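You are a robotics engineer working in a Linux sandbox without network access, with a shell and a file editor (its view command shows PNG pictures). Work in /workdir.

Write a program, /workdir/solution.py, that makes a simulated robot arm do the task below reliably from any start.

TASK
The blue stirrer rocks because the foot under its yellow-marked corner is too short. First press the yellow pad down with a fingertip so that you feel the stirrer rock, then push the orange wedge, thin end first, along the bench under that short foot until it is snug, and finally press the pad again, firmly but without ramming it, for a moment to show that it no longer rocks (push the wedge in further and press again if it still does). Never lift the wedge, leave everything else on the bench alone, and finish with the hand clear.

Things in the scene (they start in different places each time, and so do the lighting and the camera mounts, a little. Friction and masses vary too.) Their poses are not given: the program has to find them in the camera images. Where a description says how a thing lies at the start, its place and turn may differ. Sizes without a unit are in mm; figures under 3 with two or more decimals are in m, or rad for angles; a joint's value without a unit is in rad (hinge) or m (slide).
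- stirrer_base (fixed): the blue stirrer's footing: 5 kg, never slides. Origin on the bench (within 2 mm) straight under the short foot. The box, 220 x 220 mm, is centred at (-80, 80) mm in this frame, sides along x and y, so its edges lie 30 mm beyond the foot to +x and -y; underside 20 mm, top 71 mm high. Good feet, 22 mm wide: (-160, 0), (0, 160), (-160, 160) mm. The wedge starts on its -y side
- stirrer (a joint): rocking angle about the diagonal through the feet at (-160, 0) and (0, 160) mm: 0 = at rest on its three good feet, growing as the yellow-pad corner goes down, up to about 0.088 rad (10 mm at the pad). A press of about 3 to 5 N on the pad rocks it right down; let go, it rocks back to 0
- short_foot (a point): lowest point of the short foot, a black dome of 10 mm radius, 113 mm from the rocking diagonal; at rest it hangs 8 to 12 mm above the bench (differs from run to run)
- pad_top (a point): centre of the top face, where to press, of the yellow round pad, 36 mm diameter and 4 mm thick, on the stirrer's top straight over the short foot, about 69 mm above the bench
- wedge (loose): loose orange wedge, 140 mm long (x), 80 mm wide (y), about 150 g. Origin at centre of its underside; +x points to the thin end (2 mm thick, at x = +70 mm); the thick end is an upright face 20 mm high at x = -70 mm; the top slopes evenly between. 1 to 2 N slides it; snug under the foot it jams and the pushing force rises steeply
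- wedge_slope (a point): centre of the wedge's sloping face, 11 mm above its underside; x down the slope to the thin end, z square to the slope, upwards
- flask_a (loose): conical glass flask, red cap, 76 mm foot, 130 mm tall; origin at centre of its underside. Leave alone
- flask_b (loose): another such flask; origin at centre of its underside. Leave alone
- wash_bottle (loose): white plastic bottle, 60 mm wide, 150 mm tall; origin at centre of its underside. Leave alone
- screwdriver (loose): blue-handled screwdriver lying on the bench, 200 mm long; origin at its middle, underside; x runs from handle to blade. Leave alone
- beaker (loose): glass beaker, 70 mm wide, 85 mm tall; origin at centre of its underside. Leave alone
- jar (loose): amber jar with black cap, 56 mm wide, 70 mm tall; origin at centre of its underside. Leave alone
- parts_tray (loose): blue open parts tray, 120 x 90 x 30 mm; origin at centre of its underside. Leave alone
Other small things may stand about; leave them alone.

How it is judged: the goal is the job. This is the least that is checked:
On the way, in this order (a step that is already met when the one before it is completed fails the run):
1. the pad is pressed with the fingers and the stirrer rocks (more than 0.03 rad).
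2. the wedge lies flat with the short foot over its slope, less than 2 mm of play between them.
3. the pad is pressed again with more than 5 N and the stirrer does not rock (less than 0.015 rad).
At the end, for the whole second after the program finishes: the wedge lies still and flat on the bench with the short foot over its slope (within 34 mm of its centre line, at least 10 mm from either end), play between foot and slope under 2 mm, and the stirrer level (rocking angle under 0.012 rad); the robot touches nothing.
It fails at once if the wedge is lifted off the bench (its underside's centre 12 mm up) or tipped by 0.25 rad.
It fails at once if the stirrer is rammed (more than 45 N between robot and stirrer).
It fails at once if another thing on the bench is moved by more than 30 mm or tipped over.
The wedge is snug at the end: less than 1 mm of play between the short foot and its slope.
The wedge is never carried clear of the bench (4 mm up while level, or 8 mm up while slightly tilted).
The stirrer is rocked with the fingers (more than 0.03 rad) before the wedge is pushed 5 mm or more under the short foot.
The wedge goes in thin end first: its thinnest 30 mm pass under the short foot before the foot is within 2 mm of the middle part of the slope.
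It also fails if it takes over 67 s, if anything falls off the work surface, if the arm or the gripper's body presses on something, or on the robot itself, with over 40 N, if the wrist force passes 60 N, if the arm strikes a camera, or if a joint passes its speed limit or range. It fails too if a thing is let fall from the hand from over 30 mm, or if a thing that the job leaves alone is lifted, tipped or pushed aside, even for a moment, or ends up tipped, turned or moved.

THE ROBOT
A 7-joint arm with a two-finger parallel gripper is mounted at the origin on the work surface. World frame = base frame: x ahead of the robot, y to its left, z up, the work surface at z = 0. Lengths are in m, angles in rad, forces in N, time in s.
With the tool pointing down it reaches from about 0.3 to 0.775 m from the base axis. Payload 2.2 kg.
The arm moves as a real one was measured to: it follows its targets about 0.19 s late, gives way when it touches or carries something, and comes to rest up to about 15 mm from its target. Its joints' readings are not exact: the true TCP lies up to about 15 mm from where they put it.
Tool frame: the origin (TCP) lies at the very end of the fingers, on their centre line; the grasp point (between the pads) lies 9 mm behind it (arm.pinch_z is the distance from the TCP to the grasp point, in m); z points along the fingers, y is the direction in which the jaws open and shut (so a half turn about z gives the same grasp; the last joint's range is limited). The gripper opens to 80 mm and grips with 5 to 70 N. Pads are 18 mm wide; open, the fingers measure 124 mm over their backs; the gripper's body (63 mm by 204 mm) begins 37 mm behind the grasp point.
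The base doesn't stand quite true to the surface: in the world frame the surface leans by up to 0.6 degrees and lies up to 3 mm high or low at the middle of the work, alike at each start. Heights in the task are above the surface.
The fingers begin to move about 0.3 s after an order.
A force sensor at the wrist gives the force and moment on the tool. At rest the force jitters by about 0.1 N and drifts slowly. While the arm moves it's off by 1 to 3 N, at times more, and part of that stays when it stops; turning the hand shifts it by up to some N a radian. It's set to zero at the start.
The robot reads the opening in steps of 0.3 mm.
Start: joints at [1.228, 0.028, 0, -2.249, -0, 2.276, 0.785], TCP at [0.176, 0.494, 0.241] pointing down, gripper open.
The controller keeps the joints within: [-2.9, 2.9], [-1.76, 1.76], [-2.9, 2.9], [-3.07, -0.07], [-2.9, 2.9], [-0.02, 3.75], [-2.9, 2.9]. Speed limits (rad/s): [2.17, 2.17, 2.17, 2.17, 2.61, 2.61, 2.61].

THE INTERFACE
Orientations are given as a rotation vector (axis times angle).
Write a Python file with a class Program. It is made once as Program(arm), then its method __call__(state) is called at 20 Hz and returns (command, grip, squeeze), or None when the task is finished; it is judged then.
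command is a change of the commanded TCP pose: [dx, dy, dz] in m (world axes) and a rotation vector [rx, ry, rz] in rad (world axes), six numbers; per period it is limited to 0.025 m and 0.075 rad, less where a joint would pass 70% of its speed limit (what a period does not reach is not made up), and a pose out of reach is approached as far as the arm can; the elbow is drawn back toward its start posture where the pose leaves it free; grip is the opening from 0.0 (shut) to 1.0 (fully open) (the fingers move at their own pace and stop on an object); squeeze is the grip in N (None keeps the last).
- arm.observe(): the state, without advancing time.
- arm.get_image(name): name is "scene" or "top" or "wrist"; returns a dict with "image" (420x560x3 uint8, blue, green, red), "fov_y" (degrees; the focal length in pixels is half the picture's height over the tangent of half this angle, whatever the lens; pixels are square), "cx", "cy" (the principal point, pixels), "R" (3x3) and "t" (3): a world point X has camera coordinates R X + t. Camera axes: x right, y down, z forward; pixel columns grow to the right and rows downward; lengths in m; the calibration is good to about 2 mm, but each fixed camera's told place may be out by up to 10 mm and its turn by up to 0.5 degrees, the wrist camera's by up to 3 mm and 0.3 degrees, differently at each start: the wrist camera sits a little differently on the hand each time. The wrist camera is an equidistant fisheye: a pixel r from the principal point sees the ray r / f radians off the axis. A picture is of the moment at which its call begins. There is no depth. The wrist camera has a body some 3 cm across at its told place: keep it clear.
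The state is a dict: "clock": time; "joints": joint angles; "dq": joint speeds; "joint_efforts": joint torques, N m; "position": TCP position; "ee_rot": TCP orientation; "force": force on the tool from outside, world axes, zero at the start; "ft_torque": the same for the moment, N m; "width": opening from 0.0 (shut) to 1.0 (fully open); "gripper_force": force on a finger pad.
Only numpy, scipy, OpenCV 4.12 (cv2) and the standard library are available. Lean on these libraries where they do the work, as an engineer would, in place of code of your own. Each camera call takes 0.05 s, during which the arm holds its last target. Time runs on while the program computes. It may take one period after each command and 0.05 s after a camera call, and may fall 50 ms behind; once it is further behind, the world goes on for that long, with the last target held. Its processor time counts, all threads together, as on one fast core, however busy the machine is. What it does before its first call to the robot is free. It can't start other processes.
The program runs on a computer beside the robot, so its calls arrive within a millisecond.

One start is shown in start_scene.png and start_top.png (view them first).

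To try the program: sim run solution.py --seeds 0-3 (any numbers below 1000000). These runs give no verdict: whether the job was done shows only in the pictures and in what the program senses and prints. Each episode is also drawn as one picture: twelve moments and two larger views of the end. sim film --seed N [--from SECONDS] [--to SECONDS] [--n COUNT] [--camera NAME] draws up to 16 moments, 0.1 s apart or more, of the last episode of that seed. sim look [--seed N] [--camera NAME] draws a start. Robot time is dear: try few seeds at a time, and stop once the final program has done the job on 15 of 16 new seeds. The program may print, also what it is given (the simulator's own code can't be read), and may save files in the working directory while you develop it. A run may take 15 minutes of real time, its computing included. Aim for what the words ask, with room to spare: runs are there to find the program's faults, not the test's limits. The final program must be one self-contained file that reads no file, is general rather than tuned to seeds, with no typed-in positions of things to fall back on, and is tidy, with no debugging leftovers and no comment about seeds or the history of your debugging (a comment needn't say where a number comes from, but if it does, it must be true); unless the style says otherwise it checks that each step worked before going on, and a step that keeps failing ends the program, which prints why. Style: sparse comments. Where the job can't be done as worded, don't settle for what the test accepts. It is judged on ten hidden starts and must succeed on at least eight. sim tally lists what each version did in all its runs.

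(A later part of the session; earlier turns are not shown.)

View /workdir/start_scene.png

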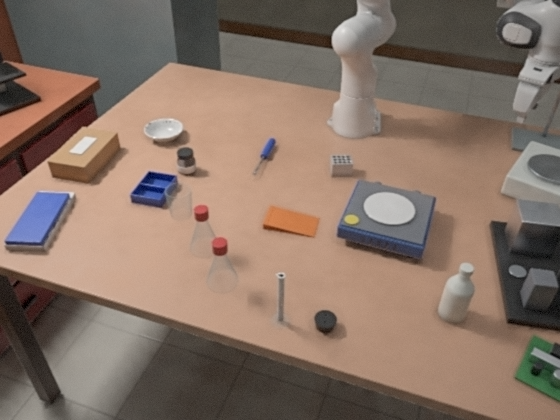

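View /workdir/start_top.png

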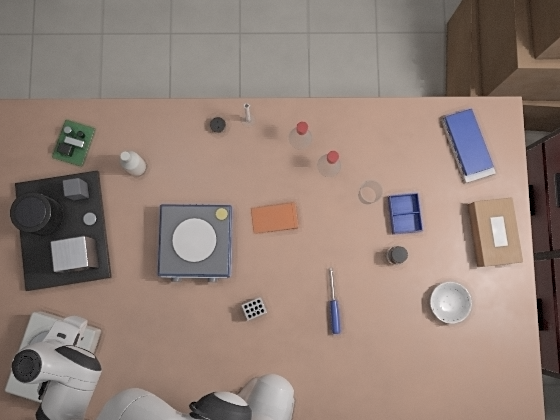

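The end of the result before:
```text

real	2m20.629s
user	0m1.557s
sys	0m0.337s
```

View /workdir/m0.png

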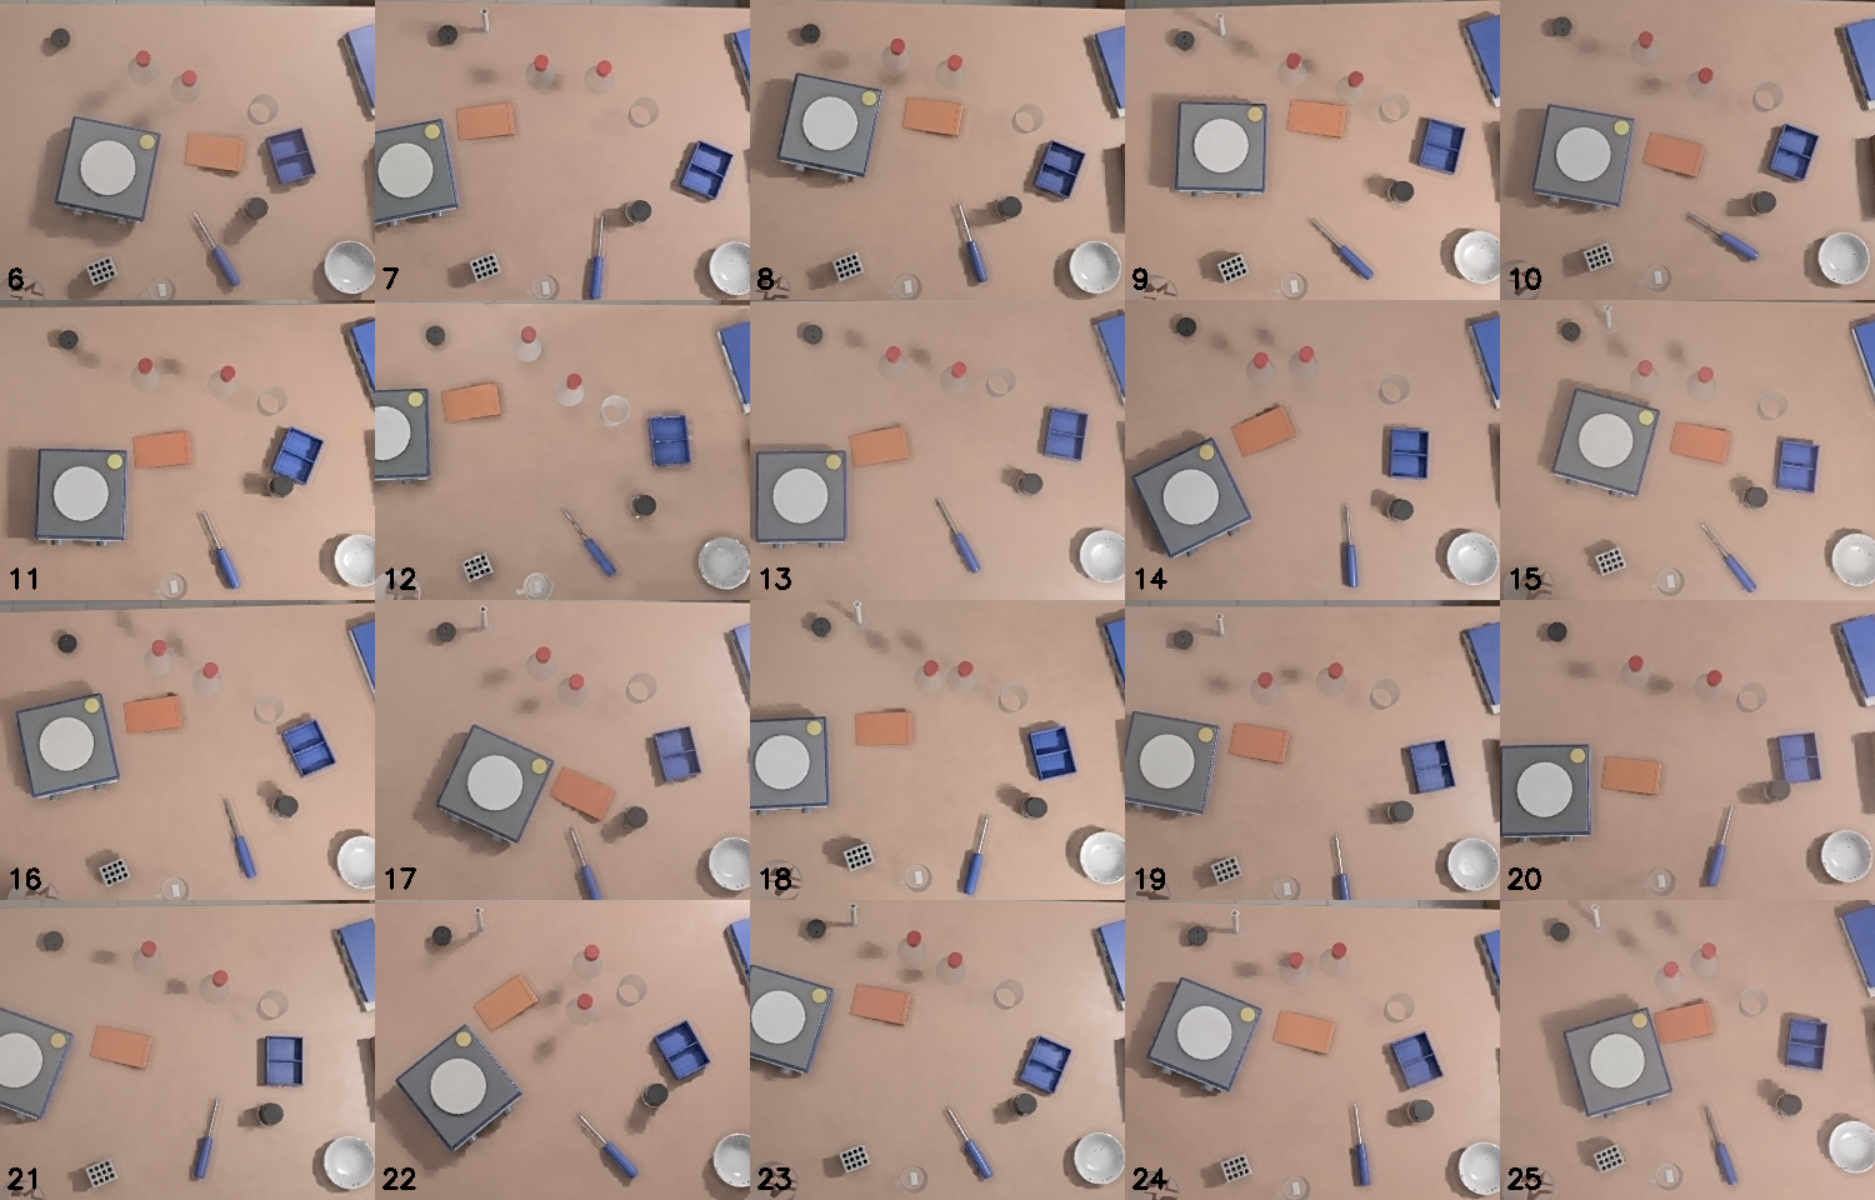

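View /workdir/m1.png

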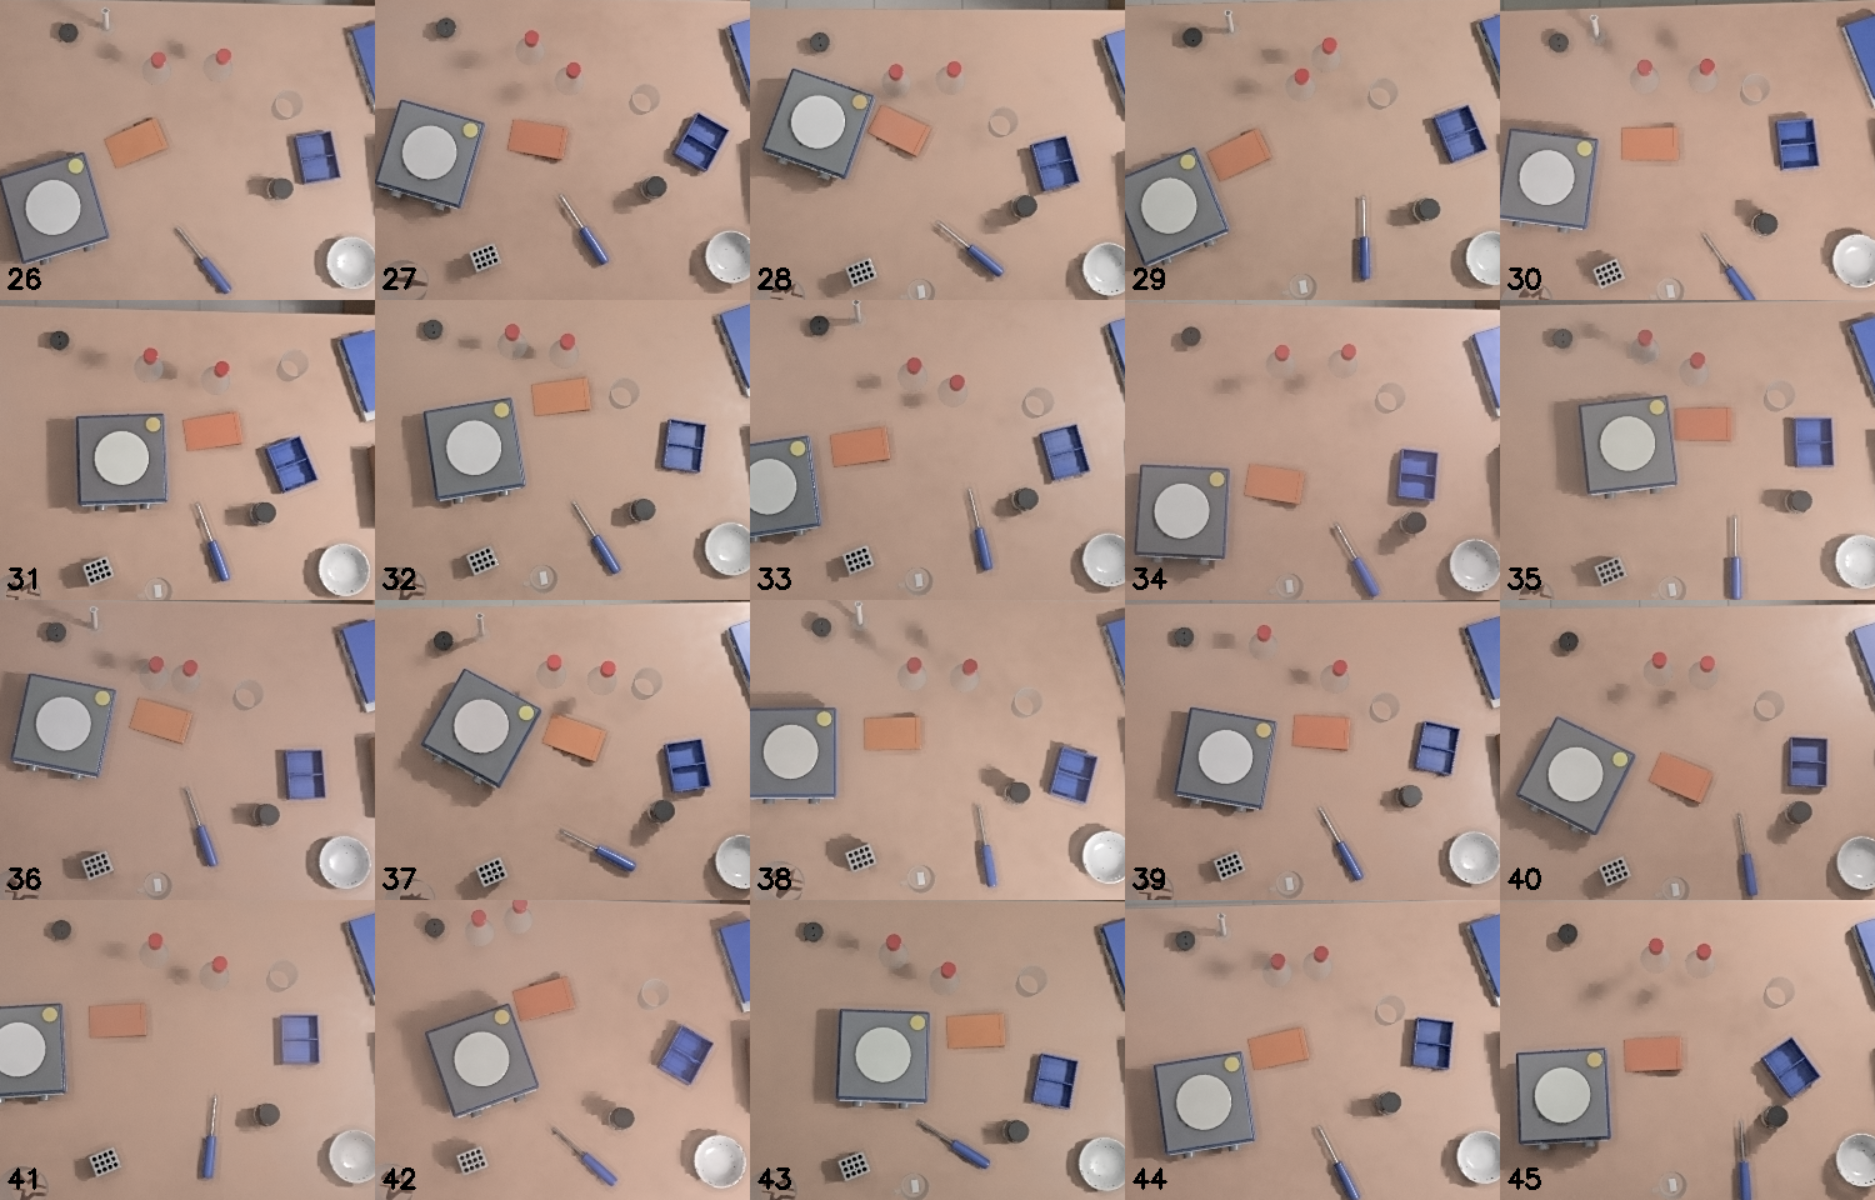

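```bash
cd /workdir; cat > seg.py <<'E'
import cv2,numpy as np
from scipy import ndimage as nd
def f(s): return f'pics/look_{s+1 if s<6 else s+3}.png'
out=[]
for s in (1,5,6,9,12,17,20,25,32,34,37,45):
    im=cv2.imread(f(s))
    L=np.log(im.astype(np.float32)+4)
    w=L[...,2]-0.5*(L[...,0]+L[...,1])
    w8=np.clip(w*150+100,0,255).astype(np.uint8)
    bg=cv2.medianBlur(w8,61).astype(np.float32)
    d=(w8-bg)/150
    g=cv2.cvtColor(im,cv2.COLOR_BGR2GRAY); gl=np.log(g+4.)-np.log(cv2.medianBlur(g,61)+4.)
    v=np.clip(128+d*700,0,255).astype(np.uint8)
    if s in(1,9): print(w[250:260,320:330].mean(), d[250:260,320:330].std())
    out.append(np.hstack([im[100:340,170:470],cv2.cvtColor(v,8)[100:340,170:470]]))
cv2.imwrite('m.png',np.vstack([np.hstack(out[k:k+3]) for k in (0,3,6,9)]))
E
python3 seg.py
```

View /workdir/m.png

```text
0.22032872 0.0044241757
0.23344791 0.0042037023
```

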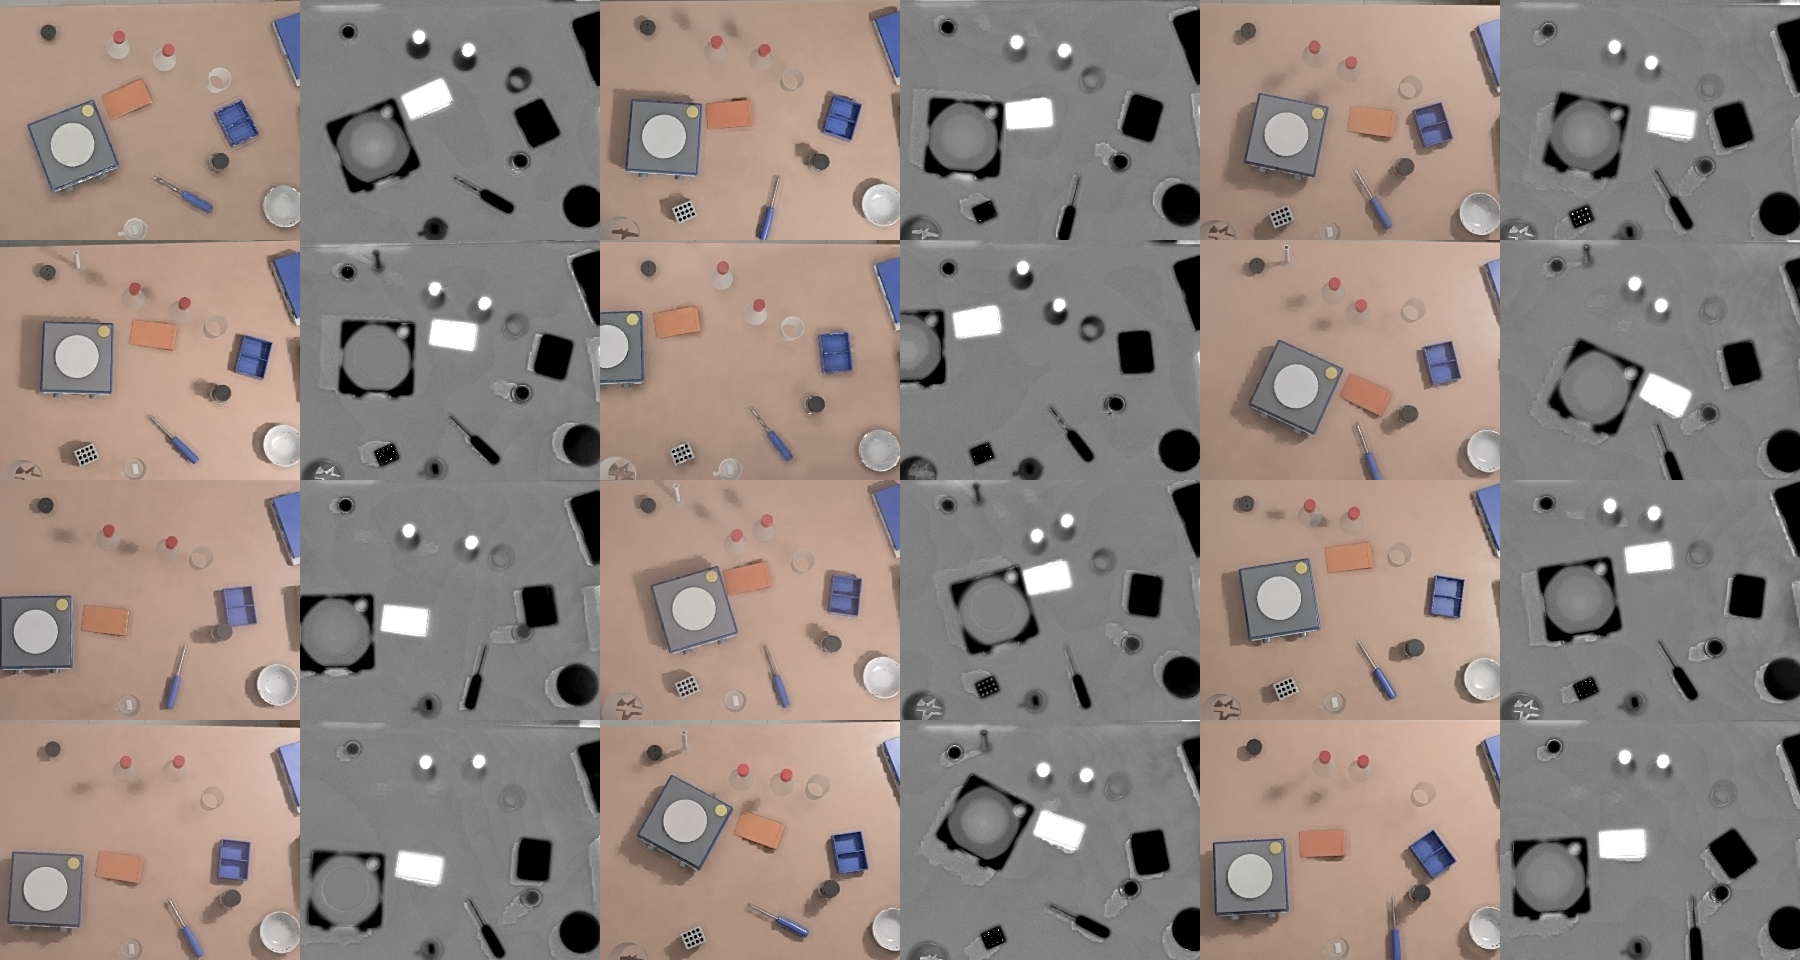

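```bash
cd /workdir; cat > solution.py <<'E'
"""Feel the stirrer rock, push the wedge under its short foot, and press again to prove it firm."""
from collections import deque, namedtuple

import cv2
import numpy as np
from scipy import ndimage, optimize
from scipy.spatial.transform import Rotation

DT = 0.05
UP = np.array([0.0, 0.0, 1.0])

PAD_RADIUS, PAD_HEIGHT, PAD_LEVER = 0.018, 0.069, 0.113
STIRRER_OUTLINE = np.array([[0.03, -0.03], [0.03, 0.19], [-0.19, 0.19], [-0.19, -0.03]])
STIRRER_HEIGHT = 0.071
WEDGE_END, WEDGE_SIDE = 0.07, 0.04
WEDGE_CORNERS = np.array([[x, y, z] for x, top in ((-WEDGE_END, 0.02), (WEDGE_END, 0.002))
                          for y in (-WEDGE_SIDE, WEDGE_SIDE) for z in (0.0, top)])
WEDGE_MASS_CENTRE = 0.051           # from the thick end
SNUG_X = (-0.008, 0.023)            # where along the wedge a foot 12 to 8 mm short meets the slope
FLASK_HEIGHT, TALL_CLUTTER, LOW_CLUTTER = 0.13, 0.09, 0.032

SURVEY_Z, TRAVEL_Z, PUSH_GAP = 0.24, 0.16, 0.005
STAND_OFF = 0.015
ENOUGH_ROOM, LEAST_ROOM = 0.022, 0.006
TOUCH_FORCE, PRESS_FORCE, JAM_FORCE, BUMP_FORCE = 1.5, 9.0, 10.0, 9.0
ROCKS, FIRM = 0.04, 0.006           # rocking angles
LAST_PUSH_TIME = 46.0

Pose = namedtuple("Pose", "origin yaw")
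Stance = namedtuple("Stance", "opening fingers yaw lean cost")
Stroke = namedtuple("Stroke", "stance length to_the_end room")


class Failure(Exception):
    pass


def turn(yaw):
    return Rotation.from_euler("z", yaw).as_matrix()


def to_world(pose, points):
    return points @ turn(pose.yaw).T + pose.origin


def to_local(pose, points):
    return (points - pose.origin) @ turn(pose.yaw)


def at_height(points, z):
    points = np.asarray(points)[..., :2]
    return np.concatenate([points, np.full(points.shape[:-1] + (1,), z)], axis=-1)


def circle(centre, radius, z):
    a = np.linspace(0, 2 * np.pi, 24, endpoint=False)
    return at_height(centre[:2] + radius * np.c_[np.cos(a), np.sin(a)], z)


def hand_rotation(yaw, lean=0.0):
    """Fingers down with the camera side facing `yaw`; a positive lean tips the hand back from that side."""
    return Rotation.from_euler("ZYX", [yaw, -lean, np.pi])


# ---------------------------------------------------------------- vision

class View:
    """One picture, its geometry, and colour measures that shadows hardly change."""

    def __init__(self, arm, name):
        shot = arm.get_image(name)
        self.fisheye = name == "wrist"
        self.R, self.t = np.asarray(shot["R"]), np.asarray(shot["t"])
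        self.eye = -self.R.T @ self.t
        self.centre = np.array([shot["cx"], shot["cy"]])
        self.shape = shot["image"].shape[:2]
        self.f = self.shape[0] / 2 / np.tan(np.radians(shot["fov_y"]) / 2)
        b, g, r = cv2.split(cv2.log(shot["image"].astype(np.float32) + 4))
        self.light = (b + g + r) / 3
        self.warmth = r - (g + b) / 2
        self.yellow = np.where(r - b > 0.15, 2 * g - r - b, np.float32(0))
        self.red = (r - g > 0.45) & (g - b < 0.2 * (r - g))
        self.blue = b - r > 0.2

    def project(self, points):
        p = points @ self.R.T + self.t
        if not self.fisheye:
            return self.centre + self.f * p[..., :2] / p[..., 2:]
        r = np.linalg.norm(p[..., :2], axis=-1, keepdims=True) + 1e-12
        return self.centre + self.f * np.arctan2(r, p[..., 2:]) * p[..., :2] / r

    def on_plane(self, pixels, z):
        p = (np.asarray(pixels, float) - self.centre) / self.f
        r = np.linalg.norm(p, axis=-1, keepdims=True) + 1e-12
        if self.fisheye:
            ray = np.concatenate([p * np.sin(r) / r, np.cos(r)], axis=-1) @ self.R
        else:
            ray = at_height(p, 1.0) @ self.R
        return self.eye + ray * (z - self.eye[2]) / ray[..., 2:]

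    def sample(self, layer, points):
        uv = self.project(points)
        return ndimage.map_coordinates(layer.astype(np.float32), [uv[..., 1], uv[..., 0]], order=1)

    def silhouette(self, points):
        mask = np.zeros(self.shape, np.uint8)
        cv2.fillConvexPoly(mask, cv2.convexHull(np.round(self.project(points)).astype(np.int32)), 1)
        return mask > 0

    def blobs(self, mask, z):
        """(centre, sorted sides, outline pixels) of each patch of the mask, taken to lie at height z."""
        for outline in outlines(mask):
            if len(outline) >= 8:
                flat = self.on_plane(outline, z)[:, :2].astype(np.float32)
                centre, sides, _ = cv2.minAreaRect(flat)
                yield at_height(centre, z), sorted(sides), outline


def outlines(mask):
    found, _ = cv2.findContours(mask.astype(np.uint8), cv2.RETR_EXTERNAL, cv2.CHAIN_APPROX_NONE)
    return [c[:, 0] for c in found]


def morph(mask, operation, size):
    kernel = cv2.getStructuringElement(cv2.MORPH_ELLIPSE, (size, size))
    return cv2.morphologyEx(mask.astype(np.uint8), operation, kernel) > 0


def find_pad(view, z, near=None):
    """Centre of the yellow pad's top, or None."""
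    best, best_miss = None, 0.04
    for centre, (short, long), outline in view.blobs(view.yellow > 0.22, z):
        if 0.024 < short and long < 0.048:
            miss = abs(short + long - 4 * PAD_RADIUS) if near is None else np.linalg.norm((centre - near)[:2])
            if miss < best_miss:
                best, best_miss = outline, miss
    if best is None:
        return None
    rim = view.on_plane(best, z - 0.001)[:, :2]
    fit = optimize.least_squares(lambda p: np.linalg.norm(rim - p[:2], axis=1) - p[2],
                                 np.r_[rim.mean(0), PAD_RADIUS], loss="soft_l1", f_scale=0.001)
    return at_height(fit.x, z)


def find_stirrer(view, pad):
    """The stirrer's frame: turn its blue rim about the pad until it matches."""
    corners = STIRRER_OUTLINE - 0.002 * np.sign(STIRRER_OUTLINE)
    rim = at_height(np.linspace(corners, np.roll(corners, 1, axis=0), 20).reshape(-1, 2), -0.005)
    yaws = np.radians(np.arange(-180, 180))
    rims = pad + rim @ np.swapaxes(turn(yaws), 1, 2)
    score = view.sample(np.clip(-view.warmth, -0.2, 0.3), rims).mean(axis=1)
    if score.max() < 0.03:
        raise Failure("no blue stirrer around the yellow pad")
    return Pose(at_height(pad, 0.0), yaws[score.argmax()])


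def fit_wedge(view, guess, height_doubt=0.02):
    """Fit the wedge's silhouette to the unhidden part of the orange patch near `guess`; None if it won't fit."""
    core = view.silhouette(to_world(guess, WEDGE_CORNERS * [0.9, 0.8, 1]))
    around = view.silhouette(to_world(guess, WEDGE_CORNERS * [1.6, 2.2, 1]))
    coloured = (view.warmth > 0.12) & ~view.red & (view.light > 3.2)
    if (core & coloured).sum() < 200 or (around & ~core & coloured).sum() < 200:
        return None
    orange = np.percentile(view.warmth[core & coloured], 70)
    bench = np.percentile(view.warmth[around & ~core & coloured], 35)
    if orange - bench < 0.1:
        return None
    patch = morph((view.warmth > (orange + bench) / 2) & coloured & around, cv2.MORPH_OPEN, 3)
    outline = max(outlines(patch), key=cv2.contourArea, default=None)
    if outline is None:
        return None
    hidden = ~coloured | (view.warmth < bench / 2) | ~around
    hidden[[0, -1]] = hidden[:, [0, -1]] = True
    outline = outline[~morph(hidden, cv2.MORPH_DILATE, 7)[outline[:, 1], outline[:, 0]]]
    if len(outline) < 50:
        return None
    z = guess.origin[2]
    edge = view.on_plane(outline[::1 + len(outline) // 200], z)[:, :2]
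    half_pixel = 0.5 * (view.eye[2] - z) / view.f
    start = np.r_[guess.origin, guess.yaw]

    def misfit(p):
        rays = to_world(Pose(p[:3], p[3]), WEDGE_CORNERS) - view.eye
        shadow = (view.eye + rays * (z - view.eye[2]) / rays[:, 2:])[:, :2]
        hull = shadow[cv2.convexHull(shadow.astype(np.float32), returnPoints=False)[:, 0]]
        side = np.roll(hull, -1, axis=0) - hull
        normal = side[:, ::-1] * [1, -1] / np.linalg.norm(side, axis=1, keepdims=True)
        return (edge @ normal.T - (hull * normal).sum(axis=1)).max(axis=1) + half_pixel

    p = start
    for scale in (0.006, 0.001):
        p = optimize.least_squares(
            lambda p: np.r_[misfit(p), 0.002 * (p - start) / [0.03, 0.03, height_doubt, 0.3]], p,
            loss=lambda s: robust_loss(s, len(edge)), f_scale=scale, x_scale=[1, 1, 1, 15], max_nfev=15).x
    if np.mean(np.abs(misfit(p)) < 0.001 + 2 * half_pixel) < 0.7:
        return None
    return Pose(p[:3], p[3])


def robust_loss(s, count):
    """Cauchy loss on the first `count` squared residuals, plain squares on the rest."""
    rho = np.array([np.log1p(s), 1 / (1 + s), -1 / (1 + s) ** 2])
    rho[0, count:], rho[1, count:], rho[2, count:] = s[count:], 1, 0
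    return rho


def find_wedge(view, stirrer, bench_warmth):
    """The wedge in the top view, taking the end nearer the foot for the thin one."""
    orange = morph((view.warmth > bench_warmth + 0.13) & ~view.red, cv2.MORPH_OPEN, 3)
    for centre, (short, long), outline in view.blobs(orange, 0.01):
        towards = stirrer.origin - at_height(centre, 0.0)
        if 0.06 < short < 0.1 and 0.1 < long < 0.165 and np.linalg.norm(towards) < 0.35:
            flat = view.on_plane(outline, 0.01)[:, :2]
            axis = np.linalg.eigh(np.cov(flat.T))[1][:, 1]
            axis *= np.sign(axis @ towards[:2])
            wedge = fit_wedge(view, Pose(at_height(centre, 0.0), np.arctan2(axis[1], axis[0])), 1e-4)
            if wedge is not None:
                return wedge
    raise Failure("the wedge is not in the top view")


class Clutter:
    """Distance from any point near the job to the things that must not be touched."""
    CELL, REACH = 0.005, 0.29

    def __init__(self, view, stirrer, wedge, bench_warmth):
        middle = (stirrer.origin + to_world(wedge, np.array([-WEDGE_END, 0, 0]))) / 2
        self.corner = at_height(middle - self.REACH, 0.0)
        ticks = np.arange(0, 2 * self.REACH, self.CELL)
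        cells = at_height(np.stack(np.meshgrid(ticks, ticks, indexing="ij"), axis=-1), 0.0) + self.corner
        box = to_world(stirrer, at_height(STIRRER_OUTLINE, 0.0))
        known = view.silhouette(np.r_[box, box + STIRRER_HEIGHT * UP]) | view.silhouette(to_world(wedge, WEDGE_CORNERS))

        self.height = np.zeros(cells.shape[:2])
        for cap, (short, long), _ in view.blobs(view.red & ~known, FLASK_HEIGHT - 0.008):
            if 0.018 < short and long < 0.06:
                r = np.linalg.norm((cells - cap)[..., :2], axis=-1)
                self.height = np.maximum(self.height, np.interp(r, [0.018, 0.02, 0.038, 0.039], [FLASK_HEIGHT, 0.1, 0.025, 0]))
                known |= view.silhouette(np.r_[circle(cap, 0.038, 0.0), circle(cap, 0.018, FLASK_HEIGHT)])

        # Whatever stands on the bench fills its silhouette from the bench upwards.
        for mask, top in zip(self.unknown_things(view, known, bench_warmth), (LOW_CLUTTER, TALL_CLUTTER)):
            levels = np.linspace(0.005, top, 6)
            inside = view.sample(mask, cells + levels[:, None, None, None] * UP) > 0.3
            reach = np.cumprod(inside, axis=0).sum(axis=0)
            self.height = np.maximum(self.height, np.r_[0, levels[1:], top][reach])

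        local = to_local(stirrer, cells)[..., :2]
        on_stirrer = ((local > STIRRER_OUTLINE.min(0)) & (local < STIRRER_OUTLINE.max(0))).all(axis=-1)
        self.height[on_stirrer] = STIRRER_HEIGHT
        solid = self.height[..., None] > np.arange(0.001, FLASK_HEIGHT + 0.04, self.CELL)
        self.distance = ndimage.distance_transform_edt(~solid, self.CELL) - self.CELL / 2
        self.shift = np.zeros(3)

    @staticmethod
    def unknown_things(view, known, bench_warmth):
        """Masks of low things (blue or slender) and of all others; glass looks a little paler than the bench."""
        excess = cv2.GaussianBlur(view.warmth, (0, 0), 0.8) - bench_warmth
        benchlike = np.where(np.abs(excess) < 0.1, excess, 0)
        excess -= (cv2.medianBlur((benchlike * 1000 + 128).astype(np.uint8), 61) - 127.5) / 1000
        usual_light = cv2.medianBlur((view.light * 45).astype(np.uint8), 61) / 45
        odd = (excess < -0.014) | (excess > 0.13) | (view.light < usual_light - 0.7)
        odd &= ~morph(known, cv2.MORPH_DILATE, 7)
        low = odd & morph(view.blue, cv2.MORPH_DILATE, 9)
        tall = np.zeros(view.shape, np.uint8)
        for _, (short, long), outline in view.blobs(morph(odd & ~low, cv2.MORPH_CLOSE, 3), 0.0):
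            if short > 0.026 and long < 0.3:
                cv2.fillConvexPoly(tall, cv2.convexHull(outline), 1)
            elif 0.02 < long < 0.3:
                low[outline[:, 1], outline[:, 0]] = True
        return morph(low, cv2.MORPH_CLOSE, 5), tall

    def room(self, points):
        """Least distance over the last axis of points given in the arm's own frame."""
        index = np.moveaxis((points - self.shift - self.corner) / self.CELL, -1, 0)
        return ndimage.map_coordinates(self.distance, index, order=1, mode="nearest").min(axis=-1)


# ---------------------------------------------------------------- planning

def grid(xs, ys, zs):
    return np.stack(np.meshgrid(xs, ys, zs), axis=-1).reshape(-1, 3)


def finger_tip(opening, side):
    return grid([-0.009, 0.009], side * (opening / 2 + np.array([0, 0.012])), [0.0])


def hand_body(camera):
    """Points on the underside and walls of the gripper's body, and around the wrist camera."""
    xs, ys = np.linspace(-0.0315, 0.0315, 4), np.linspace(-0.102, 0.102, 13)
    walls = [-0.07, -0.095, -0.125]
    return np.r_[grid(xs, ys, [-0.046]), grid(xs[[0, -1]], ys[::2], walls), grid(xs[1:-1], ys[[0, -1]], walls),
                 camera + grid([-0.016, 0.016], [-0.016, 0.016], [-0.016, 0.016])]


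def hand_points(body, opening):
    fingers = [np.r_[finger_tip(opening, side), grid([-0.01, 0.01], [side * (opening / 2 + 0.022)], [-0.025])]
               for side in (-1, 1)]
    return np.concatenate([body] + fingers)


def stances():
    """Ways to hold the hand behind the wedge. Two spread fingers keep it from slewing, so they cost least."""
    for lean in np.radians([-15, 0, 10, 20]):
        cost = 0.003 * abs(lean - 0.17)
        yield Stance(0.03, (-1, 1), 0.0, lean, cost)
        for yaw in np.radians(np.arange(-75, 76, 15)):
            yield Stance(0.0, (-1, 1), yaw, lean, cost + (0.009 + 0.002 * abs(yaw) if yaw else 0.005))
            for side in (-1, 1):
                if side * yaw >= 0:
                    yield Stance(0.08, (side,), yaw, lean, cost + 0.008 + 0.002 * abs(yaw))


def push_line(wedge, foot):
    """The spot on the thick end to push, the direction that slides the wedge's middle under the foot, and how far."""
    way = to_local(wedge, foot)[:2] - [np.mean(SNUG_X), 0]
    slant = np.clip(way[1] / max(way[0], 0.04), -0.35, 0.35)
    spot = to_world(wedge, np.array([-WEDGE_END, -slant * WEDGE_MASS_CENTRE, 0]))
    stretch = np.hypot(1, slant)
    return spot, turn(wedge.yaw) @ [1, slant, 0] / stretch, way[0] * stretch


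def place_hand(stance, wedge, spot):
    """TCP position and rotation at which the pushing fingertips just meet the spot."""
    rotation = hand_rotation(wedge.yaw + stance.yaw, stance.lean)
    tips = rotation.apply(np.concatenate([finger_tip(stance.opening, side) for side in stance.fingers]))
    ahead = tips @ turn(wedge.yaw)[:, 0]
    contact = tips[ahead > ahead.max() - 0.001].mean(axis=0)
    return at_height(spot - contact, spot[2] + PUSH_GAP - tips[:, 2].min()), rotation


def wrist_can_turn(position, yaw):
    return abs((yaw - np.arctan2(position[1], position[0]) - np.pi / 4 + np.pi) % (2 * np.pi) - np.pi) < 2.6


def plan_stroke(clutter, body, wedge, foot):
    """The next straight push: all the way if one stance has room for that, else up to a change of stance."""
    spot, direction, distance = push_line(wedge, foot)
    stations = np.linspace(-STAND_OFF, max(distance, 0) + np.ptp(SNUG_X) / 2, 15)
    options = [s for s in stances() if wrist_can_turn(spot, wedge.yaw + s.yaw)]
    room = []
    for stance in options:
        position, rotation = place_hand(stance, wedge, spot)
        points = position + rotation.apply(hand_points(body, stance.opening))
        room.append(clutter.room(points + stations[:, None, None] * direction))
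    room = np.minimum(room, ENOUGH_ROOM)
    cost = np.array([s.cost for s in options])[:, None]
    # A push at a single point wanders, so long ones are worth less than two short ones.
    wanders = np.array([s.opening != 0.03 for s in options])[:, None]
    room_before = np.minimum.accumulate(room, axis=1)
    room_after = np.minimum.accumulate(room[:, ::-1], axis=1)[:, ::-1]
    before = room_before - cost - 0.15 * wanders * np.maximum(stations - 0.11, 0)
    after = room_after - cost - 0.15 * wanders * np.maximum(stations[-1] - stations - 0.125, 0)

    stop, best = len(stations) - 1, before[:, -1].max()
    for k in np.flatnonzero((stations > 0.02) & (stations < distance - 0.03)):
        resume = np.searchsorted(stations, stations[k] - STAND_OFF, side="right") - 1
        first, second = before[:, k].max(), after[:, resume].max()
        worth = min(first, second) + 0.05 * abs(first - second) - 0.003
        if worth > best:
            stop, best = k, worth
    choice = before[:, stop].argmax()
    return Stroke(options[choice], stations[stop], stop == len(stations) - 1, room_before[choice, stop])


def plan_press(clutter, body, pad, heading):
    """Hand yaw for pressing the pad: near the heading, with the gripper's body away from the flasks."""
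    yaws = [heading + a for a in np.radians(np.arange(-90, 91, 10)) if wrist_can_turn(pad, heading + a)]
    room = np.array([clutter.room(pad - 0.012 * UP + hand_rotation(yaw).apply(body)) for yaw in yaws])
    choice = np.argmax(np.minimum(room, 0.028) - 0.002 * np.abs(np.array(yaws) - heading))
    if room[choice] < LEAST_ROOM:
        raise Failure("no room for the hand over the pad")
    return yaws[choice]


# ---------------------------------------------------------------- motion and the job

class Program:
    def __init__(self, arm):
        self.arm = arm
        self.steps = self.run()
        self.state = None
        self.grip = 0.0

    def __call__(self, state):
        if self.state is None:
            self.goal = np.array(state["position"], float)
            self.sent, self.trim = self.goal.copy(), np.zeros(3)
            self.goal_rotation = self.sent_rotation = Rotation.from_rotvec(state["ee_rot"])
            self.recent_goals = deque([self.goal.copy()] * 5, maxlen=5)
            self.recent_forces = deque(maxlen=8)
        self.state = state
        self.position = np.array(state["position"], float)
        self.recent_forces.append(np.array(state["force"], float))
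        command = next(self.steps, None)
        return None if command is None else (command, self.grip, 20.0)

    def tick(self, yielding=None):
        """One period's command. Joint friction is trimmed out at low speed, except along `yielding`."""
        self.recent_goals.append(self.goal.copy())
        if np.linalg.norm(self.goal - self.recent_goals[0]) < 0.012:
            error = self.recent_goals[0] - self.position
            if yielding is not None:
                error -= yielding * (error @ yielding)
            self.trim = np.clip(self.trim + 2.5 * DT * np.clip(error, -0.005, 0.005), -0.018, 0.018)
        step = self.goal + self.trim - self.sent
        step /= max(1, np.linalg.norm(step) / 0.024)
        spin = (self.goal_rotation * self.sent_rotation.inv()).as_rotvec()
        spin /= max(1, np.linalg.norm(spin) / 0.07)
        self.sent = self.sent + step
        self.sent_rotation = Rotation.from_rotvec(spin) * self.sent_rotation
        return np.r_[step, spin]

    def force(self, samples=1):
        return np.mean(list(self.recent_forces)[-samples:], axis=0)

    def hold(self, seconds, yielding=None):
        for _ in range(round(seconds / DT)):
            yield self.tick(yielding)

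    def move(self, target, rotation=None, speed=0.22, guarded=False, yielding=None):
        start, start_rotation, rest = self.goal.copy(), self.goal_rotation, self.force(4)
        spin = np.zeros(3) if rotation is None else (rotation * start_rotation.inv()).as_rotvec()
        count = int(max(np.linalg.norm(target - start) / speed, np.linalg.norm(spin) / 0.8, 0.4) / DT)
        for u in np.arange(1, count + 1) / count:
            u = u * u * (3 - 2 * u)
            self.goal = start + u * (target - start)
            self.goal_rotation = Rotation.from_rotvec(u * spin) * start_rotation
            yield self.tick(yielding)
            if guarded and np.linalg.norm(self.force(2) - rest) > BUMP_FORCE:
                raise Failure("the hand met something on its way down")

    def settle(self, tolerance, patience=1.0):
        yield from self.hold(0.35)
        for _ in range(round(patience / DT)):
            if np.linalg.norm(self.goal - self.position) < tolerance and np.abs(self.state["dq"]).max() < 0.03:
                return
            yield self.tick()

    def rise(self):
        if self.goal[2] < self.bench_z + TRAVEL_Z:
            yield from self.move(at_height(self.goal, self.bench_z + TRAVEL_Z), speed=0.16)

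    def feel_down(self, floor, rest):
        """Creep down to the first touch and return its height."""
        while self.force()[2] - rest[2] < TOUCH_FORCE or self.force(2)[2] - rest[2] < TOUCH_FORCE:
            if self.position[2] < floor or self.goal[2] < floor - 0.02:
                raise Failure("felt nothing where a surface should be")
            self.goal = self.goal - 0.016 * DT * UP
            yield self.tick(UP)
        return self.position[2]

    def let_go(self, direction):
        """Give up the part of the goal that lies beyond the contact."""
        self.goal = self.goal + direction * ((self.position - self.goal) @ direction)
        self.trim -= direction * (self.trim @ direction)
        self.recent_goals.extend([self.goal.copy()] * 5)

    def look_from_top(self):
        view = View(self.arm, "top")
        pad = find_pad(view, PAD_HEIGHT)
        if pad is None:
            raise Failure("the yellow pad is not in the top view")
        stirrer = find_stirrer(view, pad)
        bench_warmth = np.median(view.warmth[view.silhouette(circle(pad, 0.3, 0.0))])
        self.wedge = find_wedge(view, stirrer, bench_warmth)
        self.foot = stirrer.origin
        self.clutter = Clutter(view, stirrer, self.wedge, bench_warmth)
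        self.foot_from_top = self.foot

    def survey(self):
        """Measure the wedge and the foot in one wrist picture, in the arm's own frame."""
        yield from self.rise()
        self.grip = 0.0
        thick_end = to_world(self.wedge, np.array([-WEDGE_END, 0, 0]))
        for extra in (0.0, 0.03):
            spot = at_height((thick_end + self.foot) / 2, self.bench_z + SURVEY_Z + extra)
            yield from self.move(spot, hand_rotation(self.wedge.yaw), speed=0.28)
            yield from self.settle(0.015)
            view = View(self.arm, "wrist")
            wedge = fit_wedge(view, self.wedge)
            pad = wedge and find_pad(view, wedge.origin[2] + PAD_HEIGHT, self.foot)
            if pad is not None:
                break
        else:
            raise Failure("the wrist camera cannot make out the wedge and the pad")
        self.wedge, self.bench_z = wedge, wedge.origin[2]
        self.foot = at_height(pad, self.bench_z)
        self.clutter.shift = self.foot - self.foot_from_top
        hand = Rotation.from_rotvec(self.state["ee_rot"])
        self.body = hand_body(hand.inv().apply(view.eye - self.position))

    def press_pad(self):
        """Press the pad with the shut fingertips and return the angle through which the stirrer gave way."""
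        self.grip = 0.0
        pad = self.foot + PAD_HEIGHT * UP
        yaw = plan_press(self.clutter, self.body, pad, self.wedge.yaw)
        yield from self.move(at_height(pad, self.bench_z + TRAVEL_Z), hand_rotation(yaw))
        yield from self.settle(0.005, 0.4)
        seen = find_pad(View(self.arm, "wrist"), pad[2], pad)
        if seen is None:
            raise Failure("lost sight of the pad")
        yield from self.move(seen + 0.016 * UP, speed=0.09, guarded=True)
        yield from self.settle(0.002, 0.6)
        rest = self.force(4)
        touched = yield from self.feel_down(pad[2] - 0.02, rest)
        while self.force(2)[2] - rest[2] < PRESS_FORCE:
            if self.goal[2] < touched - 0.05:
                raise Failure("the finger found no firm stop on the pad")
            self.goal = self.goal - 0.02 * DT * UP
            yield self.press_tick()
        for _ in range(round(0.8 / DT)):
            yield self.press_tick()
        angle = (touched - self.position[2]) / PAD_LEVER
        print(f"pressed with {self.force(4)[2] - rest[2]:.1f} N: the stirrer gave {angle:.3f} rad")
        yield from self.move(at_height(self.goal, touched + 0.012), speed=0.05, yielding=UP)
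        yield from self.rise()
        return angle

    def press_tick(self):
        """The pad swings outwards as it sinks, so the finger is left to follow it."""
        trim = self.trim.copy()
        self.recent_goals.extend([self.position.copy()] * 5)
        command = self.tick(UP)
        self.trim = trim
        return command

    def get_behind_wedge(self, stance):
        """Bring the fingertips down just behind the thick end, a little above the bench."""
        self.grip = stance.opening / 0.08
        spot, direction, _ = push_line(self.wedge, self.foot)
        position, rotation = place_hand(stance, self.wedge, spot - STAND_OFF * direction)
        yield from self.move(at_height(position, self.bench_z + TRAVEL_Z), rotation)
        yield from self.settle(0.005, 0.4)
        yield from self.move(position + 0.04 * UP, speed=0.11, guarded=True)
        yield from self.settle(0.003, 0.4)

        # The arm's error changes with its posture, so look once more from close by.
        close = fit_wedge(View(self.arm, "wrist"), self.wedge, 0.004)
        if close is not None and np.linalg.norm(close.origin - self.wedge.origin) < 0.02:
            self.foot = self.foot + close.origin - self.wedge.origin
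            self.wedge = Pose(close.origin, self.wedge.yaw)
            spot, direction, _ = push_line(self.wedge, self.foot)
            position, _ = place_hand(stance, self.wedge, spot - STAND_OFF * direction)
        yield from self.move(position + 0.006 * UP, speed=0.06, guarded=True)
        yield from self.hold(0.3)
        touched = yield from self.feel_down(position[2] - 0.02, self.force(3))
        if touched > position[2] + 0.006:
            raise Failure("the fingers landed on something behind the wedge")
        self.let_go(UP)
        yield from self.move(at_height(position, touched + PUSH_GAP))
        yield from self.settle(0.002, 0.8)

    def push(self, stroke):
        """Slide the wedge along its line; True if it jammed under the foot."""
        yield from self.get_behind_wedge(stroke.stance)
        _, direction, distance = push_line(self.wedge, self.foot)
        start, rest = self.goal.copy(), self.force(4)
        snug_from = distance - np.ptp(SNUG_X) / 2 - 0.012
        limit = stroke.length + (0.012 if stroke.to_the_end else -0.004)
        while True:
            done = (self.position - start) @ direction - STAND_OFF
            load = self.force(2) - rest
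            jammed = -load @ direction > JAM_FORCE
            if jammed or done > limit or (self.goal - self.position) @ direction > 0.045:
                break
            self.goal = self.goal + (0.035 if 0.0 < done < snug_from else 0.02) * DT * direction
            if load[2] > 3.0 and done < snug_from:
                self.goal[2] += 0.0003
            yield self.tick(direction)
        yield from self.hold(0.2, direction)
        done = (self.position - start) @ direction - STAND_OFF
        print(f"pushed the wedge {1000 * done:.0f} mm, ending at {(rest - self.force(3)) @ direction:.1f} N")
        self.wedge = Pose(self.wedge.origin + done * direction, self.wedge.yaw)
        back = self.goal + direction * ((self.position - self.goal) @ direction - STAND_OFF)
        yield from self.move(back, speed=0.06, yielding=direction)
        yield from self.hold(0.25)
        if jammed and done < snug_from - 0.01:
            raise Failure("the wedge stuck before it reached the foot")
        return jammed

    def job(self):
        self.look_from_top()
        yield from self.survey()
        for _ in range(2):
            if (yield from self.press_pad()) > ROCKS:
                break
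        else:
            raise Failure("could not feel the stirrer rock")

        while self.state["clock"] < LAST_PUSH_TIME:
            stroke = plan_stroke(self.clutter, self.body, self.wedge, self.foot)
            if stroke.room < LEAST_ROOM:
                raise Failure("no room for the hand behind the wedge")
            jammed = yield from self.push(stroke)
            yield from self.survey()
            along, aside, _ = to_local(self.wedge, self.foot)
            print(f"foot {1000 * (WEDGE_END - along):.0f} mm in from the thin end, {1000 * aside:.0f} mm off the centre line")
            if jammed:
                if abs(aside) > 0.03 or abs(along) > 0.05:
                    raise Failure("the wedge jammed without the foot well on its slope")
                if (yield from self.press_pad()) < FIRM:
                    return
        raise Failure("no time left for another push")

    def run(self):
        self.bench_z = 0.0
        try:
            yield from self.job()
            print("done: the wedge is snug and the stirrer no longer rocks")
        except Failure as reason:
            print(f"stopped: {reason}")
        yield from self.rise()
        yield from self.hold(0.4)
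E
cat > off.py <<'E'
import pickle,glob,sys,time,numpy as np,cv2
import solution as S
np.set_printoptions(precision=3,suppress=True,linewidth=200)
log,shots=pickle.load(open(sorted(glob.glob('d/p0_*'))[-1],'rb'))
def f(s): return f'pics/look_{s+1 if s<6 else s+3}.png'
class A:
    def __init__(s,im): s.im=im
    def get_image(s,n): return s.im
out=[]
body=S.hand_body(np.array([0.066,-0.0045,-0.092]))
for s in (range(46) if len(sys.argv)<2 else map(int,sys.argv[1:])):
    im=dict(shots[0][1]); im['image']=cv2.imread(f(s))
    P=S.Program(A(im)); t=time.process_time()
    try: P.look_from_top()
    except S.Failure as e: print(s,e); continue
    t1=time.process_time()
    w=P.wedge; txt=''; H=P.clutter.height
    v=cv2.cvtColor(cv2.resize((H/0.13*255).astype(np.uint8),None,fx=2,fy=2,interpolation=0),8)
    px=lambda p:np.round((p-P.clutter.corner)[...,1::-1]/0.0025).astype(np.int32)
    cv2.polylines(v,[cv2.convexHull(px(S.to_world(w,S.WEDGE_CORNERS)))],True,(0,128,255))
    for k in range(4):
        st=S.plan_stroke(P.clutter,body,w,P.foot)
        if k==0: t2=time.process_time()
        a=st.stance; txt+=f' | op{a.opening*1000:.0f} {a.fingers} y{np.degrees(a.yaw):.0f} l{np.degrees(a.lean):.0f} len{st.length*1000:.0f} room{st.room*1000:.0f}'
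        spot,d,dist=S.push_line(w,P.foot); p,R=S.place_hand(a,w,spot)
        for q in (-0.015,st.length): cv2.polylines(v,[cv2.convexHull(px(p+q*d+R.apply(body[:52])))],True,[(0,255,0),(255,255,0),(255,0,255),(0,0,255)][k])
        w=S.Pose(w.origin+d*st.length,w.yaw)
        if st.to_the_end: break
    y=S.plan_press(P.clutter,body,P.foot+0.069*S.UP,P.wedge.yaw)
    print(s,f'{t1-t:.2f} {t2-t1:.2f}',S.to_local(P.wedge,P.foot)[:2]*1000//1,f'r{np.linalg.norm(S.push_line(P.wedge,P.foot)[0]):.2f} press{np.degrees(y-P.wedge.yaw):.0f}',txt)
    v=v[::-1,::-1].copy(); cv2.putText(v,str(s),(5,20),0,0.6,(0,255,255),2); out.append(cv2.copyMakeBorder(v,1,1,1,1,0,value=(255,0,0)))
while len(out)%8: out.append(out[0]*0)
cv2.imwrite('m.png',np.vstack([np.hstack(out[k:k+8]) for k in range(0,len(out),8)]))
E
OMP_NUM_THREADS=1 python3 off.py
```

View /workdir/m.png

```text
0 the yellow pad is not in the top view
1 no blue stirrer around the yellow pad
2 the yellow pad is not in the top view
3 the yellow pad is not in the top view
4 the yellow pad is not in the top view
5 the yellow pad is not in the top view
6 the yellow pad is not in the top view
7 the yellow pad is not in the top view
8 the yellow pad is not in the top view
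9 the yellow pad is not in the top view
10 the yellow pad is not in the top view
11 no blue stirrer around the yellow pad
12 no blue stirrer around the yellow pad
13 the yellow pad is not in the top view
14 the yellow pad is not in the top view
15 the yellow pad is not in the top view
16 the yellow pad is not in the top view
17 the yellow pad is not in the top view
18 the yellow pad is not in the top view
19 the yellow pad is not in the top view
20 the yellow pad is not in the top view
21 the yellow pad is not in the top view
22 the yellow pad is not in the top view
23 the yellow pad is not in the top view
24 the yellow pad is not in the top view
25 the yellow pad is not in the top view
26 no blue stirrer around the yellow pad
27 the yellow pad is not in the top view
28 the yellow pad is not in the top view
29 the yellow pad is not in the top view
30 the yellow pad is not in the top view
31 the yellow pad is not in the top view
32 the yellow pad is not in the top view
33 the yellow pad is not in the top view
34 the yellow pad is not in the top view
35 the yellow pad is not in the top view
36 the yellow pad is not in the top view
37 the yellow pad is not in the top view
38 the yellow pad is not in the top view
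39 the yellow pad is not in the top view
40 the yellow pad is not in the top view
41 the yellow pad is not in the top view
42 the yellow pad is not in the top view
43 the yellow pad is not in the top view
44 the yellow pad is not in the top view
45 the yellow pad is not in the top view
Traceback (most recent call last):
  File "/workdir/off.py", line 33, in <module>
    cv2.imwrite('m.png',np.vstack([np.hstack(out[k:k+8]) for k in range(0,len(out),8)]))
                        ~~~~~~~~~^^^^^^^^^^^^^^^^^^^^^^^^^^^^^^^^^^^^^^^^^^^^^^^^^^^^^^
ValueError: need at least one array to concatenate
```

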